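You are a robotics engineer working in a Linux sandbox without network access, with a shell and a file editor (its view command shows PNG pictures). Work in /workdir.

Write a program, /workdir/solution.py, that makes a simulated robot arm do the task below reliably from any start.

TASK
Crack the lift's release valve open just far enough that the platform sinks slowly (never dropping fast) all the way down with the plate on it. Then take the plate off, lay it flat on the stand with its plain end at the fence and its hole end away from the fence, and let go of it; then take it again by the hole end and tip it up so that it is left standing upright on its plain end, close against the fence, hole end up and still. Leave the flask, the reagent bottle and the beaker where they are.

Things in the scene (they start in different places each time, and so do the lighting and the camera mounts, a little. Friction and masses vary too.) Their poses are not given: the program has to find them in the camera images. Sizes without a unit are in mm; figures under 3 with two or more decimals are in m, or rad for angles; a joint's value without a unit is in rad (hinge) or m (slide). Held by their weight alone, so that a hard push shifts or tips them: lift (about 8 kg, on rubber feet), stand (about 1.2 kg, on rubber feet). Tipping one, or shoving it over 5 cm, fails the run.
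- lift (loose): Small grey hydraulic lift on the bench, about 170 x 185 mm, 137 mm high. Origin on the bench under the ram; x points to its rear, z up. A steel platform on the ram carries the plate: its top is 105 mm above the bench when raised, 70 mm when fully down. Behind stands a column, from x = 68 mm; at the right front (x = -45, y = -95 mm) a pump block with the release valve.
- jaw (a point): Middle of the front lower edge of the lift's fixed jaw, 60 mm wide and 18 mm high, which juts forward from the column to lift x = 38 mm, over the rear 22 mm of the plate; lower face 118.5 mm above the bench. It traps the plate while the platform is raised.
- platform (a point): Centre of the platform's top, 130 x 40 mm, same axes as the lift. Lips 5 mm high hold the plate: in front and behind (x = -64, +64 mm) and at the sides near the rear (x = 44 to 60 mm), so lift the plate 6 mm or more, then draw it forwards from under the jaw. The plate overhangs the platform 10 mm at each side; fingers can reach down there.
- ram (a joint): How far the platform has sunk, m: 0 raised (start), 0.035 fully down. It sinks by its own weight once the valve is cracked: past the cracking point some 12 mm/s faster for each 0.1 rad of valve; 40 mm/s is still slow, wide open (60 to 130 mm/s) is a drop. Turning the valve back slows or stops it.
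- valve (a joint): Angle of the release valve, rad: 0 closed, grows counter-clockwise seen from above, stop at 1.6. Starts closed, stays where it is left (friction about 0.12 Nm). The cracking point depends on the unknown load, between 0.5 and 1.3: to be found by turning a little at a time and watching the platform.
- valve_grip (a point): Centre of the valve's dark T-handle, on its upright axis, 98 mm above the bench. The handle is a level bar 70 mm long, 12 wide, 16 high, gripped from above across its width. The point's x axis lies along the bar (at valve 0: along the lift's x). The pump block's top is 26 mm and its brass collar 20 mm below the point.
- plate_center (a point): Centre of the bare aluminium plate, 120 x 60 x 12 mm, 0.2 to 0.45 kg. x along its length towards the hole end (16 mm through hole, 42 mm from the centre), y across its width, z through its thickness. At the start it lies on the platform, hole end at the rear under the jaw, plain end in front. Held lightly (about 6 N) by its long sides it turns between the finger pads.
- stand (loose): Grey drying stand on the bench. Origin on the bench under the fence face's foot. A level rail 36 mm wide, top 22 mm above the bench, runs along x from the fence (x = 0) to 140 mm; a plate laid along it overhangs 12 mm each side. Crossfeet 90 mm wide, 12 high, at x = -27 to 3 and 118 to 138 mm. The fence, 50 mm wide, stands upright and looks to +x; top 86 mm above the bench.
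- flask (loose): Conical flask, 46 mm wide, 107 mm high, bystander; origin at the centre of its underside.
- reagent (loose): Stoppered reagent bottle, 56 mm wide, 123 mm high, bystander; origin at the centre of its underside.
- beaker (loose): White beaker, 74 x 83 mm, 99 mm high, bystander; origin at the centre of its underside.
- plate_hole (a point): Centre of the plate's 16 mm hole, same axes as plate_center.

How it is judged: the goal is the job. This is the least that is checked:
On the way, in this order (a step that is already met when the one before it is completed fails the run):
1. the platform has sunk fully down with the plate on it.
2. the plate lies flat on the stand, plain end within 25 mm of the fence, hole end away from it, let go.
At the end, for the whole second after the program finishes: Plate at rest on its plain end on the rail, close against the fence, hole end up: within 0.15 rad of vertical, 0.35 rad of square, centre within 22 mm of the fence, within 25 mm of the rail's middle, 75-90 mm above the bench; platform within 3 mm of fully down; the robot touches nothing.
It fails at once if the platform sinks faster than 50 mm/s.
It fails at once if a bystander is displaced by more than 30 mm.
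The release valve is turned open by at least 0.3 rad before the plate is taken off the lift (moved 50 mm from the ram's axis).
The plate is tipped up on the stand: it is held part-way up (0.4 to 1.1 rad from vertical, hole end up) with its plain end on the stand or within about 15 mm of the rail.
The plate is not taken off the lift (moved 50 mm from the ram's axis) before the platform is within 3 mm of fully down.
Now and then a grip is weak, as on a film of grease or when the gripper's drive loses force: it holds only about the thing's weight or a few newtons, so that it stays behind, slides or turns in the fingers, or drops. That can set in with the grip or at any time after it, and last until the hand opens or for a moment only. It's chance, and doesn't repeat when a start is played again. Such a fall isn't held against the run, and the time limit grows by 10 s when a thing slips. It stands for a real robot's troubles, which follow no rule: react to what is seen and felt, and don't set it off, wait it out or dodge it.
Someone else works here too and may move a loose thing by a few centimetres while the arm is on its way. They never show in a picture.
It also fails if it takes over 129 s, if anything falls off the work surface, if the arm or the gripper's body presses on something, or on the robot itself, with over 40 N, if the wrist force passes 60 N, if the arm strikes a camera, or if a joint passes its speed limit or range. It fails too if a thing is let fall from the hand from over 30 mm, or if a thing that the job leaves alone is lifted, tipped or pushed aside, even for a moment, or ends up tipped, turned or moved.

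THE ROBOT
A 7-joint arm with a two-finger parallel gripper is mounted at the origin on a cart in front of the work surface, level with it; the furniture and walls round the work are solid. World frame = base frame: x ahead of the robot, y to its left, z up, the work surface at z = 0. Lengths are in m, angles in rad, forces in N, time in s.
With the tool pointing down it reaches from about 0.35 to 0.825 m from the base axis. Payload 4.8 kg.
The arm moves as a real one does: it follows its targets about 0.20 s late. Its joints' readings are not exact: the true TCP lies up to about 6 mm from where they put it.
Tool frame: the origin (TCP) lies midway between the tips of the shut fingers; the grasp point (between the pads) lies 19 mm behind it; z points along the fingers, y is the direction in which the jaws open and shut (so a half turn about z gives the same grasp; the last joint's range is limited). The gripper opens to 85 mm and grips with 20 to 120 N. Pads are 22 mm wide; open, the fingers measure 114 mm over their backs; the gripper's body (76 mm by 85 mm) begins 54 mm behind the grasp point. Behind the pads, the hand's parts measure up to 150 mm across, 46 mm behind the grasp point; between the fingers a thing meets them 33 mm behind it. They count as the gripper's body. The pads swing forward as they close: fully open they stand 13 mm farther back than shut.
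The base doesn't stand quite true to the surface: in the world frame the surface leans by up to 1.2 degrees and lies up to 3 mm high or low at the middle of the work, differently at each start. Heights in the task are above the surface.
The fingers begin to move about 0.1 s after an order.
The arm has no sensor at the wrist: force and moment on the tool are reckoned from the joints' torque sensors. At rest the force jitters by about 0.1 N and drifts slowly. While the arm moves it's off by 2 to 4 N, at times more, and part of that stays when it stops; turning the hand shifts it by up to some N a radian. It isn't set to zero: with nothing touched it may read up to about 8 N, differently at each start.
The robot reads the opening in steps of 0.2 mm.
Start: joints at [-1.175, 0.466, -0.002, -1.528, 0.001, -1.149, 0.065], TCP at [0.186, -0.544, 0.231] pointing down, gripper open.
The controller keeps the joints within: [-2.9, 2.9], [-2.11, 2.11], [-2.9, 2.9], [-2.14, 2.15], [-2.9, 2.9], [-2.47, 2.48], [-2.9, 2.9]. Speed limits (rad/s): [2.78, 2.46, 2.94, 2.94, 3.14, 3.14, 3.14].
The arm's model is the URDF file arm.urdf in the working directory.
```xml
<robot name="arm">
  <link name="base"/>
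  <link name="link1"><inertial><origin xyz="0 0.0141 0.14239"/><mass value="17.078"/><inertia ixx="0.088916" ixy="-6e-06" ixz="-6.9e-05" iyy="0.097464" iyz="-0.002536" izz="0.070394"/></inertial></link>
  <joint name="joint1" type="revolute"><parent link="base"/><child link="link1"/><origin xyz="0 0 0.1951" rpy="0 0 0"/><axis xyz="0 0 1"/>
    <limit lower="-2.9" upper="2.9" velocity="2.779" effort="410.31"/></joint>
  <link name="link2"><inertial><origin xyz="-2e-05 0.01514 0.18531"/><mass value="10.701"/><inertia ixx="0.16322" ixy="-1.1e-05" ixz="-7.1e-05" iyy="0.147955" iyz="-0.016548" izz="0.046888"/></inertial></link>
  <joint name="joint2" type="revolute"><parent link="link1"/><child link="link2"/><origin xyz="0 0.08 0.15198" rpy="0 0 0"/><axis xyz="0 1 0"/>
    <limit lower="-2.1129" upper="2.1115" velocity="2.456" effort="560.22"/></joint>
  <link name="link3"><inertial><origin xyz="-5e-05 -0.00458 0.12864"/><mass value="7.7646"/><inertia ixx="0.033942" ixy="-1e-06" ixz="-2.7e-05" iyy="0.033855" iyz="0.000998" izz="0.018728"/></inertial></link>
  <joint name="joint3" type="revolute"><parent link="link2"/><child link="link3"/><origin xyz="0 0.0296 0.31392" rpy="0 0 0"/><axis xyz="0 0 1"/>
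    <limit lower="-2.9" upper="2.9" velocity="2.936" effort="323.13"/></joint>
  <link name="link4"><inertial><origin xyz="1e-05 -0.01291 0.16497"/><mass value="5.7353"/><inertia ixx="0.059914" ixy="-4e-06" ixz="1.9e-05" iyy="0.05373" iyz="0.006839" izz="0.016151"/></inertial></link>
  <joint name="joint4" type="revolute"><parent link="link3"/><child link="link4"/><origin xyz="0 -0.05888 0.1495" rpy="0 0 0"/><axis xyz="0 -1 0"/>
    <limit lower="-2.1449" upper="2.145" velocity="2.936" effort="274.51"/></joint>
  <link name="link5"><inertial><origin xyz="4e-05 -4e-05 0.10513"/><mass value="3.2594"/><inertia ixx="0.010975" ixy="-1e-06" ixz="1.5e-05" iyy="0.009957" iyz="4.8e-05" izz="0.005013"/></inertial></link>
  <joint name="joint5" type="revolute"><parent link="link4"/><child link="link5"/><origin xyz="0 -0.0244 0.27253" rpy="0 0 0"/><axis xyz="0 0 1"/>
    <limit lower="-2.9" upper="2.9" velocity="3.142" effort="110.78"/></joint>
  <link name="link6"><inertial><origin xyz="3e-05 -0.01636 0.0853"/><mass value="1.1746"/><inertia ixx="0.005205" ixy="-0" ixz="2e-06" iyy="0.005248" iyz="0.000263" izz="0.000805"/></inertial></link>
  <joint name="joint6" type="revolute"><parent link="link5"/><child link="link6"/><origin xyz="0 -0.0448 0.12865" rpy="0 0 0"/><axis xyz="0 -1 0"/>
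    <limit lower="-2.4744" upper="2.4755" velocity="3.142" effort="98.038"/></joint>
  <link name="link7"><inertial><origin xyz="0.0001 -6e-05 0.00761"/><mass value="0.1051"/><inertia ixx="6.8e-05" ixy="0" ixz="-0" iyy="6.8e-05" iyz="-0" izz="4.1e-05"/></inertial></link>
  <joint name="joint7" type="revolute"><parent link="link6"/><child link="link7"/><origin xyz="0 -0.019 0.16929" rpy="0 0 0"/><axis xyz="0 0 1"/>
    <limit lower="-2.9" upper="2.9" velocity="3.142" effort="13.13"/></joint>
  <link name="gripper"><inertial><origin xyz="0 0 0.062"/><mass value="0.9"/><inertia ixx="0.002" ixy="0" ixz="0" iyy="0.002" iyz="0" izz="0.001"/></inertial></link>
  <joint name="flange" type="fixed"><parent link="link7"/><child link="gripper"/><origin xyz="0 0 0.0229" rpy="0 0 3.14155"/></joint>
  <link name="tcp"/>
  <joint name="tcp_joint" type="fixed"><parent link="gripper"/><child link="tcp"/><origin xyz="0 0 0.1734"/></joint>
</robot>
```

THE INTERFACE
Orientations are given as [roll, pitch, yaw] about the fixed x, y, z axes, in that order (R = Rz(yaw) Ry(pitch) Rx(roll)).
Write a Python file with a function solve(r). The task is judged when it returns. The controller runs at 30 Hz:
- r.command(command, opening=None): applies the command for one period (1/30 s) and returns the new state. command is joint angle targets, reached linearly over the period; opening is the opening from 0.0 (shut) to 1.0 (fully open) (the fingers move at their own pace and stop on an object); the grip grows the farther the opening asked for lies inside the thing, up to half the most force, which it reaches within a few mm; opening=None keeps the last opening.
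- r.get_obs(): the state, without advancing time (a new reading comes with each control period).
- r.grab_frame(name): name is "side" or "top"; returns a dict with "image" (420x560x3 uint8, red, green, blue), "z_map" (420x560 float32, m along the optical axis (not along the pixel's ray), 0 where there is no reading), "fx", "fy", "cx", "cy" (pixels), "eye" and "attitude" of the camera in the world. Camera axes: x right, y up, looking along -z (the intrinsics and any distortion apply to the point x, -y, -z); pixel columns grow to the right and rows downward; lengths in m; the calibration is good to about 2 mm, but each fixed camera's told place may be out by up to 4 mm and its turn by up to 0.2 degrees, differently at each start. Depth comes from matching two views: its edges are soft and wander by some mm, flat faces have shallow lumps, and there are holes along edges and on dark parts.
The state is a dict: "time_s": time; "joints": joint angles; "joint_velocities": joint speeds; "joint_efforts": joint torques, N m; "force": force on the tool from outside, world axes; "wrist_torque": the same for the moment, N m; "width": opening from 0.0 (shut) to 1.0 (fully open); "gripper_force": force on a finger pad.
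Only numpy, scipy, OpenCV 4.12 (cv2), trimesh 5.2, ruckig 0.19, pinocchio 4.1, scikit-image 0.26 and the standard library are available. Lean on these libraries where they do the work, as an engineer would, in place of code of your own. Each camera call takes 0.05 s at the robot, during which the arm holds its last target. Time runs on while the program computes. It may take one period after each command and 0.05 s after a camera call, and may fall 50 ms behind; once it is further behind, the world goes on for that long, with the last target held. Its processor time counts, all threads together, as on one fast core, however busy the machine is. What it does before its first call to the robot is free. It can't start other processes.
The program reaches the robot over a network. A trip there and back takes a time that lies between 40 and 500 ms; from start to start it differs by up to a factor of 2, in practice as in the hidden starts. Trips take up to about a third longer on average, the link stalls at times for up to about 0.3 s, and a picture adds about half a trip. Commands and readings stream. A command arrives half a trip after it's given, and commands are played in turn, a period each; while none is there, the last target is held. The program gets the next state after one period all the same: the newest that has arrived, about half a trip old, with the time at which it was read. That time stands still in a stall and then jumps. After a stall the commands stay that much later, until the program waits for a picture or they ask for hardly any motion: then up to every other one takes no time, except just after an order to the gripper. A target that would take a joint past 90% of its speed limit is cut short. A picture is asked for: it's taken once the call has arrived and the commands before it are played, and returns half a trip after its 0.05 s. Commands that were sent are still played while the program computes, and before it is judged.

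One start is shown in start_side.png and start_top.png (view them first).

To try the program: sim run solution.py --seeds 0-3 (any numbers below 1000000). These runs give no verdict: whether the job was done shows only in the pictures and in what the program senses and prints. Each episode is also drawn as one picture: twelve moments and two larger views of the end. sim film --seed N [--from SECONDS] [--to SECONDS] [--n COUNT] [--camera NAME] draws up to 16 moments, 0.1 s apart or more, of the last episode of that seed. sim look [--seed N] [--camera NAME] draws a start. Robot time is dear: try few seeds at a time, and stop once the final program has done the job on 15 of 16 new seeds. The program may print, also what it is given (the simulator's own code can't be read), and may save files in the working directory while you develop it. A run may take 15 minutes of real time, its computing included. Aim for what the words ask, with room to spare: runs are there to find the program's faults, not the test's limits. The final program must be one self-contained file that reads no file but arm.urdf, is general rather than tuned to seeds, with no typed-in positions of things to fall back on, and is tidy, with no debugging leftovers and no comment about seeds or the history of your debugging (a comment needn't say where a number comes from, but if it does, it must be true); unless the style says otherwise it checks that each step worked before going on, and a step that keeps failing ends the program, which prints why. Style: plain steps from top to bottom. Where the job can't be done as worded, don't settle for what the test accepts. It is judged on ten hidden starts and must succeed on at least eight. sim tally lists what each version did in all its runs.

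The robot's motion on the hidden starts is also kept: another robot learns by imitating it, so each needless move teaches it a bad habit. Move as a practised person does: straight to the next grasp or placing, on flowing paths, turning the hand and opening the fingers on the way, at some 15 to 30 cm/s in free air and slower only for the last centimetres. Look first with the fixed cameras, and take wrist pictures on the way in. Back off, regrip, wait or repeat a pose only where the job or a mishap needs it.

View /workdir/start_side.png

View /workdir/start_top.png

```bash
cd /workdir; ls -la; sim --help; sim run --help; sim look --help; sim film --help; nproc; python -V; python -c "import matplotlib"
```

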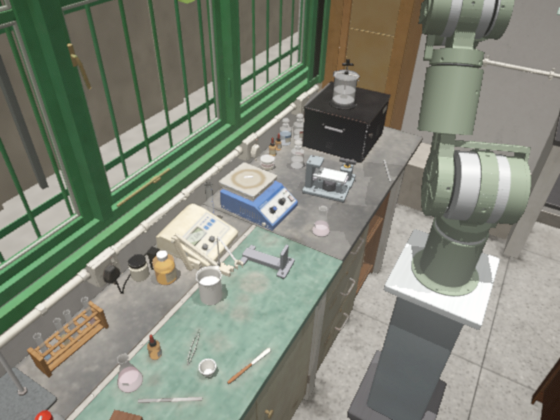

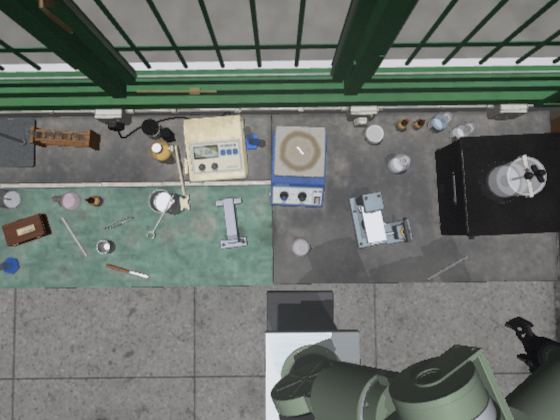

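```text
total 664
drwxr-xr-x  3 agent agent   4096 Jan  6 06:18 .
drwxr-xr-x 23 root  root    4096 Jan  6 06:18 ..
-rw-r--r--  1 agent agent   3493 Jan  1  1970 arm.urdf
drwxr-xr-x  2 agent agent   4096 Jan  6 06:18 pics
-rw-r--r--  1 agent agent 327442 Jan  1  1970 start_side.png
-rw-r--r--  1 agent agent 332426 Jan  1  1970 start_top.png
usage: sim [-h] {run,look,film,tally} ...

positional arguments:
  {run,look,film,tally}

options:
  -h, --help            show this help message and exit
usage: sim run [-h] [--seeds SEEDS] [--film] program

positional arguments:
  program

options:
  -h, --help     show this help message and exit
  --seeds SEEDS
  --film
usage: sim look [-h] [--seed SEED] [--camera CAMERA]

options:
  -h, --help       show this help message and exit
  --seed SEED
  --camera CAMERA
usage: sim film [-h] [--seed SEED] [--from START] [--to STOP] [--n N]
                [--camera CAMERA]

options:
  -h, --help       show this help message and exit
  --seed SEED
  --from START
  --to STOP
  --n N
  --camera CAMERA
4
Python 3.13.15
Traceback (most recent call last):
  File "<string>", line 1, in <module>
    import matplotlib
ModuleNotFoundError: No module named 'matplotlib'
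```

```bash
cd /workdir; mkdir -p data; cat > grab.py <<'E'
import numpy as np, pickle, time, os
def solve(r):
    o=r.get_obs(); print(o)
    fr=[]
    for i in range(4):
        for n in ("top","side"):
            f=r.grab_frame(n); fr.append((n,f)); print(n,r.get_obs()['time_s'])
    print({k:v for k,v in fr[0][1].items() if k not in('image','z_map')})
    print({k:v for k,v in fr[1][1].items() if k not in('image','z_map')})
    k=len([x for x in os.listdir('data') if x.startswith('g')])
    pickle.dump((o,fr),open(f'data/g{k}_{os.getpid()}.pkl','wb'))
E
sim run grab.py --seeds 0-3; ls data pics; sim tally
```

```text
seed 0: ran (6.39 s)
  peaks (forces smoothed over 0.04 s; joint_speed as a share of its limit): {'wrist_N': 0.04, 'joint_speed': 0.0}
  printed:
    {'time_s': 0.0, 'joints': array([-1.17459719e+00,  4.66207852e-01, -1.52040959e-03, -1.52819189e+00,
            8.62480305e-04, -1.14871091e+00,  6.46076891e-02]), 'joint_velocities': array([-0.00243134, -0.00112024, -0.00209592,  0.00015215,  0.0011943 ,
            0.00329902,  0.000311  ]), 'joint_efforts': array([-1.87140759e+00, -9.66329857e+01, -5.92801148e+00,  2.85198275e+01,
           -2.03733191e+00,  2.23579211e-01,  6.34481127e-02]), 'force': array([ 1.94193512,  1.38261516, -2.16598576]), 'wrist_torque': array([ 0.22609479, -0.23113516,  0.05467594]), 'gripper_force': 0.0, 'width': 0.9993442622950818}
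    top 0.4417
    side 1.1167
    top 1.7083
    side 2.375
    top 2.9167
    side 3.65
    top 4.2583
    side 4.9
    {'fx': 409.1801372460974, 'fy': 409.1801372460974, 'cx': 277.19586516704237, 'cy': 208.99785620664704, 'eye': array([0.48195179, 0.11489879, 1.40950338]), 'attitude': array([ 0.07167708,  0.00932873, -1.56669474])}
    {'fx': 452.63382350330926, 'fy': 452.63382350330926, 'cx': 274.53610719359386, 'cy': 206.55752127522038, 'eye': array([-0.02728498,  1.16494376,  1.11164647]), 'attitude': array([ 0.8761678 ,  0.01697909, -2.65480103])}
seed 1: ran (5.72 s)
  peaks (forces smoothed over 0.04 s; joint_speed as a share of its limit): {'wrist_N': 0.03, 'joint_speed': 0.0}
  printed:
    {'time_s': 0.0, 'joints': array([-1.17461509e+00,  4.66216149e-01, -1.53647390e-03, -1.52819478e+00,
            8.60812569e-04, -1.14869668e+00,  6.45977034e-02]), 'joint_velocities': array([-0.00210407, -0.00010506,  0.00261247,  0.00202634,  0.00134951,
            0.00196208,  0.00117334]), 'joint_efforts': array([ 1.90528157e+00, -9.62742738e+01, -3.53037321e+00,  2.66150834e+01,
           -8.64005571e-01, -5.35566119e-01, -4.02595031e-02]), 'force': array([-0.44329226, -2.99345133, -0.60373171]), 'wrist_torque': array([-0.02477393,  0.00467315, -0.04214858]), 'gripper_force': 0.0, 'width': 0.9993442622950818}
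    top 0.3833
    side 0.9
    top 1.425
    side 1.9583
    top 2.575
    side 3.1083
    top 3.6583
    side 4.1917
    {'fx': 409.1801372460974, 'fy': 409.1801372460974, 'cx': 277.19586516704237, 'cy': 208.99785620664704, 'eye': array([0.50697011, 0.12068131, 1.40482727]), 'attitude': array([ 0.03079656, -0.00842358, -1.590042  ])}
    {'fx': 452.63382350330926, 'fy': 452.63382350330926, 'cx': 274.53610719359386, 'cy': 206.55752127522038, 'eye': array([0.00848067, 1.18368302, 1.12802755]), 'attitude': array([ 0.86454237, -0.00914316, -2.6691396 ])}
seed 2: ran (4.78 s)
  peaks (forces smoothed over 0.04 s; joint_speed as a share of its limit): {'wrist_N': 0.05, 'joint_speed': 0.0}
  printed:
    {'time_s': 0.0, 'joints': array([-1.17457993e+00,  4.66211629e-01, -1.52204782e-03, -1.52819249e+00,
            8.59279927e-04, -1.14869402e+00,  6.46011040e-02]), 'joint_velocities': array([ 0.00146427,  0.0008266 ,  0.00133238, -0.00208579,  0.00120453,
            0.00088567,  0.00043792]), 'joint_efforts': array([-7.98509891e-01, -9.64496758e+01, -4.81966179e+00,  3.91747481e+01,
           -1.55368320e+00,  1.63484095e-02, -2.10319893e-02]), 'force': array([-0.16620138,  0.23675574, -2.30464973]), 'wrist_torque': array([ 0.03129224, -0.17343884, -0.02318875]), 'gripper_force': 0.0, 'width': 0.9993442622950818}
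    top 0.2833
    side 0.7417
    top 1.1583
    side 1.6
    top 2.0583
    side 2.4917
    top 2.9333
    side 3.3333
    {'fx': 409.1801372460974, 'fy': 409.1801372460974, 'cx': 277.19586516704237, 'cy': 208.99785620664704, 'eye': array([0.4631998 , 0.09273289, 1.42934028]), 'attitude': array([ 0.07137448,  0.0182937 , -1.5998581 ])}
    {'fx': 452.63382350330926, 'fy': 452.63382350330926, 'cx': 274.53610719359386, 'cy': 206.55752127522038, 'eye': array([-0.00955964,  1.16061622,  1.12670207]), 'attitude': array([ 0.86174016,  0.02915975, -2.64871505])}
seed 3: ran (4.18 s)
  peaks (forces smoothed over 0.04 s; joint_speed as a share of its limit): {'wrist_N': 0.15, 'joint_speed': 0.0}
  printed:
    {'time_s': 0.0, 'joints': array([-1.17457672e+00,  4.66221206e-01, -1.51920735e-03, -1.52818794e+00,
            8.72859231e-04, -1.14869780e+00,  6.46029301e-02]), 'joint_velocities': array([ 0.00023476,  0.00134761, -0.00072381, -0.00103349,  0.00060895,
           -0.00135243, -0.00020437]), 'joint_efforts': array([-2.32132842e+00, -9.51829917e+01, -5.75240812e+00,  3.72888752e+01,
           -1.47011855e+00,  1.90054413e-02,  5.73492215e-02]), 'force': array([1.16196163, 1.10501392, 2.27597533]), 'wrist_torque': array([-0.02370106, -0.08783427,  0.04649838]), 'gripper_force': 0.0, 'width': 0.9993442622950818}
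    top 0.2667
    side 0.5833
    top 0.9917
    side 1.3333
    top 1.675
    side 2.05
    top 2.375
    side 2.7917
    {'fx': 409.1801372460974, 'fy': 409.1801372460974, 'cx': 277.19586516704237, 'cy': 208.99785620664704, 'eye': array([0.45544917, 0.10382676, 1.42144432]), 'attitude': array([ 0.0748082 ,  0.01029453, -1.58324208])}
    {'fx': 452.63382350330926, 'fy': 452.63382350330926, 'cx': 274.53610719359386, 'cy': 206.55752127522038, 'eye': array([-0.04998378,  1.16644364,  1.10271698]), 'attitude': array([ 0.87485196, -0.00283123, -2.60618514])}
4 run
data:
g0_951.pkl
g1_952.pkl
g2_949.pkl
g3_953.pkl

pics:
version 1, grab.py: 4 runs, on seeds 0-3; peak wrist force 0 N, highest fall 0 mm, largest shift of a thing to be left alone 0 mm
The program as it stands hasn't run.
```

```bash
cd /workdir; cat > lib.py <<'E'
import numpy as np, pickle, glob, cv2
from scipy.spatial.transform import Rotation as Rot
def cloud(f,z=None):
    z=f['z_map'] if z is None else z
    v,u=np.mgrid[:z.shape[0],:z.shape[1]]
    P=np.stack([(u-f['cx'])/f['fx']*z,-(v-f['cy'])/f['fy']*z,-z],-1)
    return P@Rot.from_euler('xyz',f['attitude']).as_matrix().T+f['eye']
def proj(f,P):
    Q=(np.asarray(P)-f['eye'])@Rot.from_euler('xyz',f['attitude']).as_matrix()
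    return np.stack([f['cx']+f['fx']*Q[...,0]/-Q[...,2],f['cy']-f['fy']*Q[...,1]/-Q[...,2]],-1)
E
cat > v1.py <<'E'
from lib import *
rows=[]
for p in sorted(glob.glob('data/g*')):
    o,fr=pickle.load(open(p,'rb')); print(p,fr[0][1]['eye'])
    f=fr[0][1]; P=cloud(f); 
    h=np.clip((P[...,2]+.01)/.16,0,1); c=cv2.applyColorMap((h*255).astype('u1'),cv2.COLORMAP_TURBO); c[f['z_map']==0]=0
    a=np.hstack([f['image'][120:300,130:460,::-1],c[120:300,130:460]])
    rows.append(cv2.resize(a,None,fx=2.5,fy=2.5,interpolation=cv2.INTER_NEAREST))
    Z=np.array([x[1]['z_map'] for x in fr[::2]]); m=(Z>0).all(0)&(abs(P[...,2])<.01); print(np.median(Z.std(0)[m]), np.median(np.array([x[1]['image'] for x in fr[::2]]).std(0)))
cv2.imwrite('pics/a.png',np.vstack(rows))
E
python v1.py
```

View /workdir/pics/a.png

```text
data/g0_951.pkl [0.4631998  0.09273289 1.42934028]
0.0027629877 0.7071067811865476
data/g1_952.pkl [0.45544917 0.10382676 1.42144432]
0.00273596 0.7071067811865476
data/g2_949.pkl [0.50697011 0.12068131 1.40482727]
0.0027493462 0.7071067811865476
data/g3_953.pkl [0.48195179 0.11489879 1.40950338]
0.0027421447 0.7071067811865476
```

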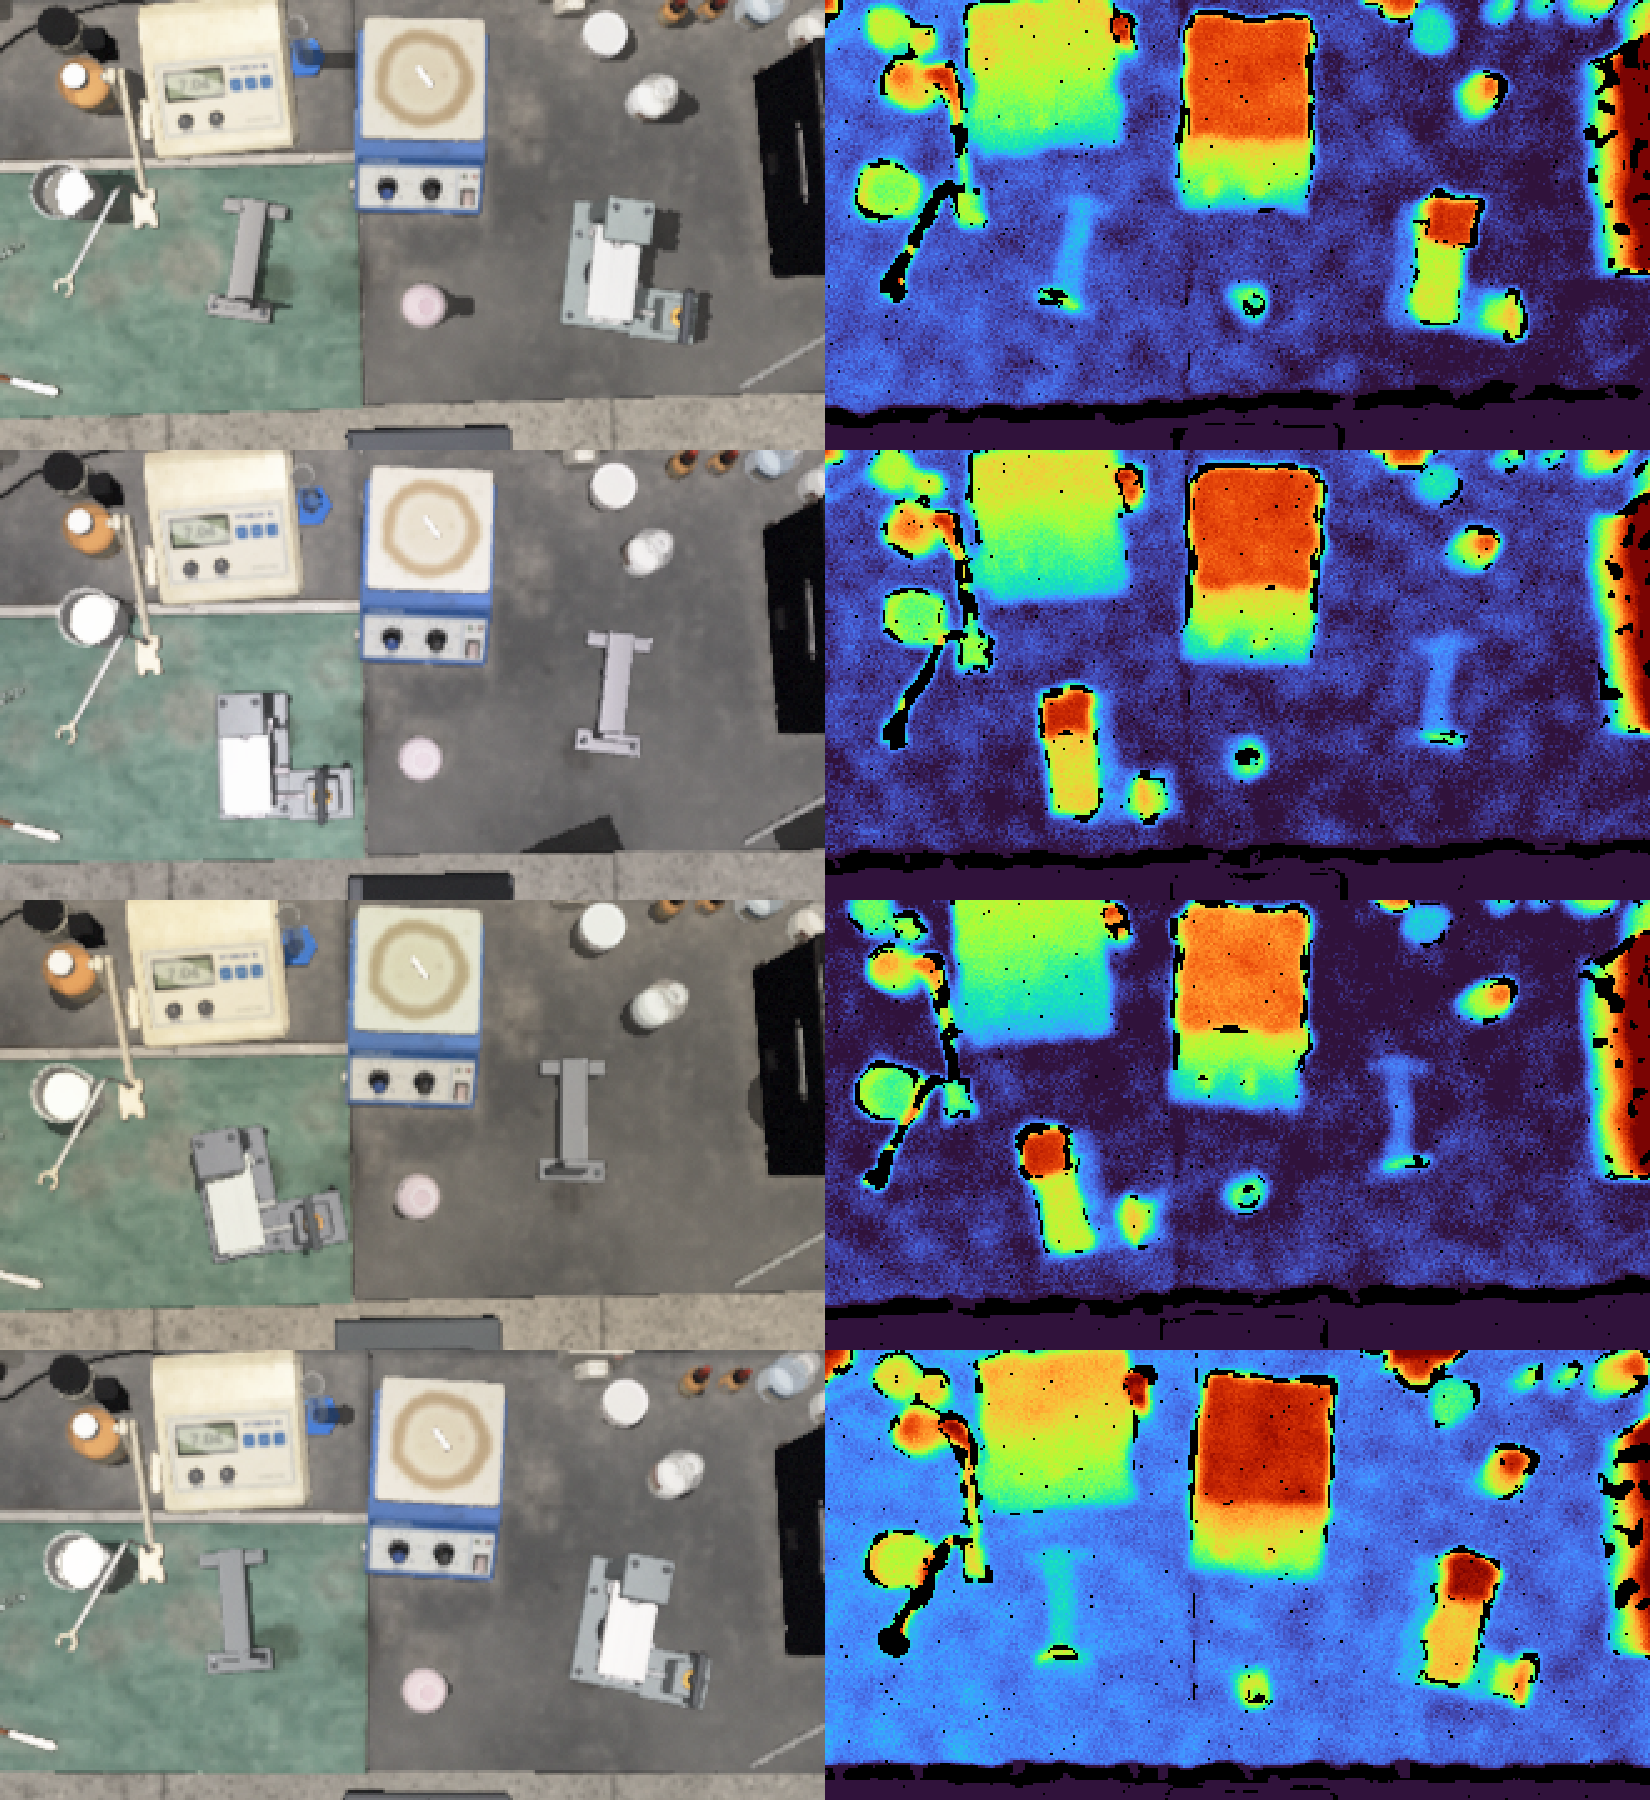

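```bash
cd /workdir; cat > v2.py <<'E'
from lib import *
rows=[]
for p in sorted(glob.glob('data/g*')):
    o,fr=pickle.load(open(p,'rb')); print(p)
    row=[]
    for k in (0,1):
        f=fr[k][1]; Z=np.array([x[1]['z_map'] for x in fr[k::2]]); z=np.where((Z>0).all(0),Z.mean(0),0); P=cloud(f,z)
        m=(z>0)&(P[...,0]>.36)&(P[...,0]<.75)&(abs(P[...,1])<.5)&(abs(P[...,2])<.04)
        Q=P[m]; w=np.ones(len(Q),bool)
        for i in range(10):
            A=np.c_[Q[:,0]-.55,Q[:,1],np.ones(len(Q))]; c=np.linalg.lstsq(A[w],Q[w,2],rcond=None)[0]; r=Q[:,2]-A@c; w=abs(r)<2*r[w].std()+.001
        print(k,c.round(4),r[w].std())
        H=P[...,2]-(c[0]*(P[...,0]-.55)+c[1]*P[...,1]+c[2])
        if k==1:
            cc=cv2.applyColorMap((np.clip((H+.01)/.16,0,1)*255).astype('u1'),cv2.COLORMAP_TURBO); cc[z==0]=0
            rows.append(cv2.resize(np.hstack([f['image'][130:310,200:400,::-1],cc[130:310,200:400]]),None,fx=4,fy=4,interpolation=cv2.INTER_CUBIC))
cv2.imwrite('pics/a.png',np.vstack(rows[:2]))
E
python v2.py; sim look --seed 5; sim look --seed 6 --camera top; ls pics
```

View /workdir/pics/a.png

```text
data/g0_951.pkl
0 [ 0.0041  0.0151 -0.0018] 0.002834593271328864
1 [ 0.0161  0.0159 -0.0093] 0.00348221281097152
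data/g1_952.pkl
0 [ 0.0205  0.0021 -0.0035] 0.002595898723027086
1 [ 0.0214  0.001  -0.002 ] 0.0035728967852350314
data/g2_949.pkl
0 [-0.0172  0.0008 -0.0072] 0.0027299710941342315
1 [-0.0088 -0.0033  0.0028] 0.0036267825908098887
data/g3_953.pkl
0 [-0.0011  0.0119  0.0128] 0.0027042406384889103
1 [ 0.0021  0.0117 -0.0064] 0.003471262424341498
picture: /workdir/pics/look_1.png
picture: /workdir/pics/look_2.png
a.png
look_1.png
look_2.png
```

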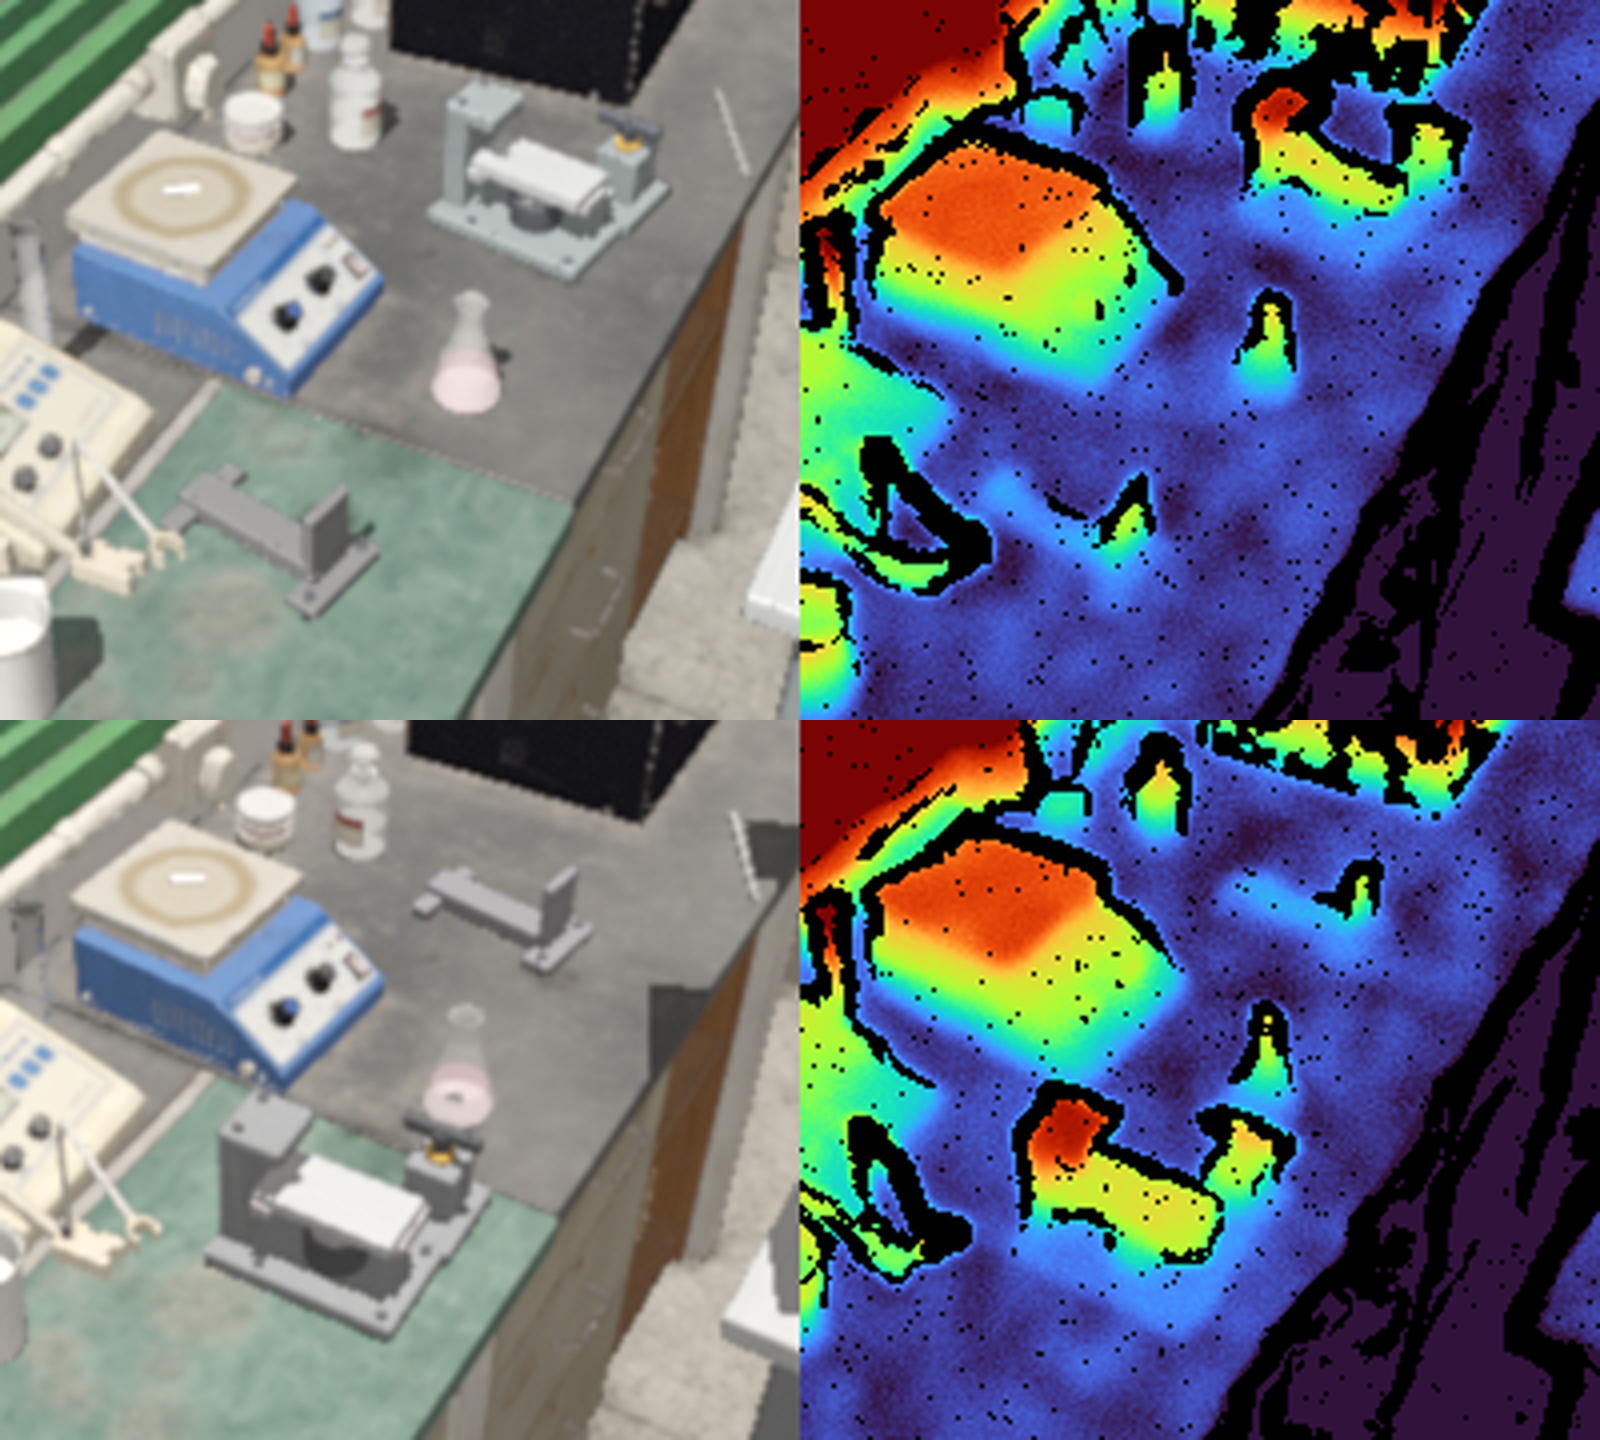

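View /workdir/pics/look_1.png

```bash
cd /workdir; sim look --seed 6 --camera foo; sim film --seed 0 --n 1 --camera foo; for s in 7 8 9 10 11 12 13 14 15 16 17 18; do sim look --seed $s --camera top; done; python -c "
import cv2,numpy as np
im=[cv2.imread(f'pics/look_{i}.png') for i in range(3,15)]
print(im[0].shape)"
```

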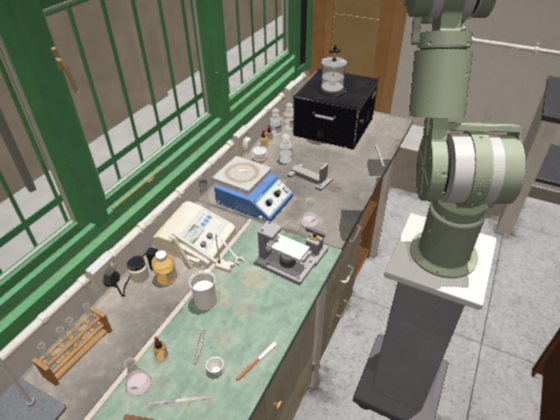

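```text
picture: /workdir/pics/look_4.png
picture: /workdir/pics/look_5.png
picture: /workdir/pics/look_6.png
picture: /workdir/pics/look_7.png
picture: /workdir/pics/look_8.png
picture: /workdir/pics/look_9.png
picture: /workdir/pics/look_10.png
picture: /workdir/pics/look_11.png
picture: /workdir/pics/look_12.png
picture: /workdir/pics/look_13.png
picture: /workdir/pics/look_14.png
picture: /workdir/pics/look_15.png
refused: cameras: side, top
refused: cameras: side, top
[ WARN:0@0.022] global loadsave.cpp:275 findDecoder imread_('pics/look_3.png'): can't open/read file: check file path/integrity
Traceback (most recent call last):
  File "<string>", line 4, in <module>
    print(im[0].shape)
          ^^^^^^^^^^^
AttributeError: 'NoneType' object has no attribute 'shape'
```

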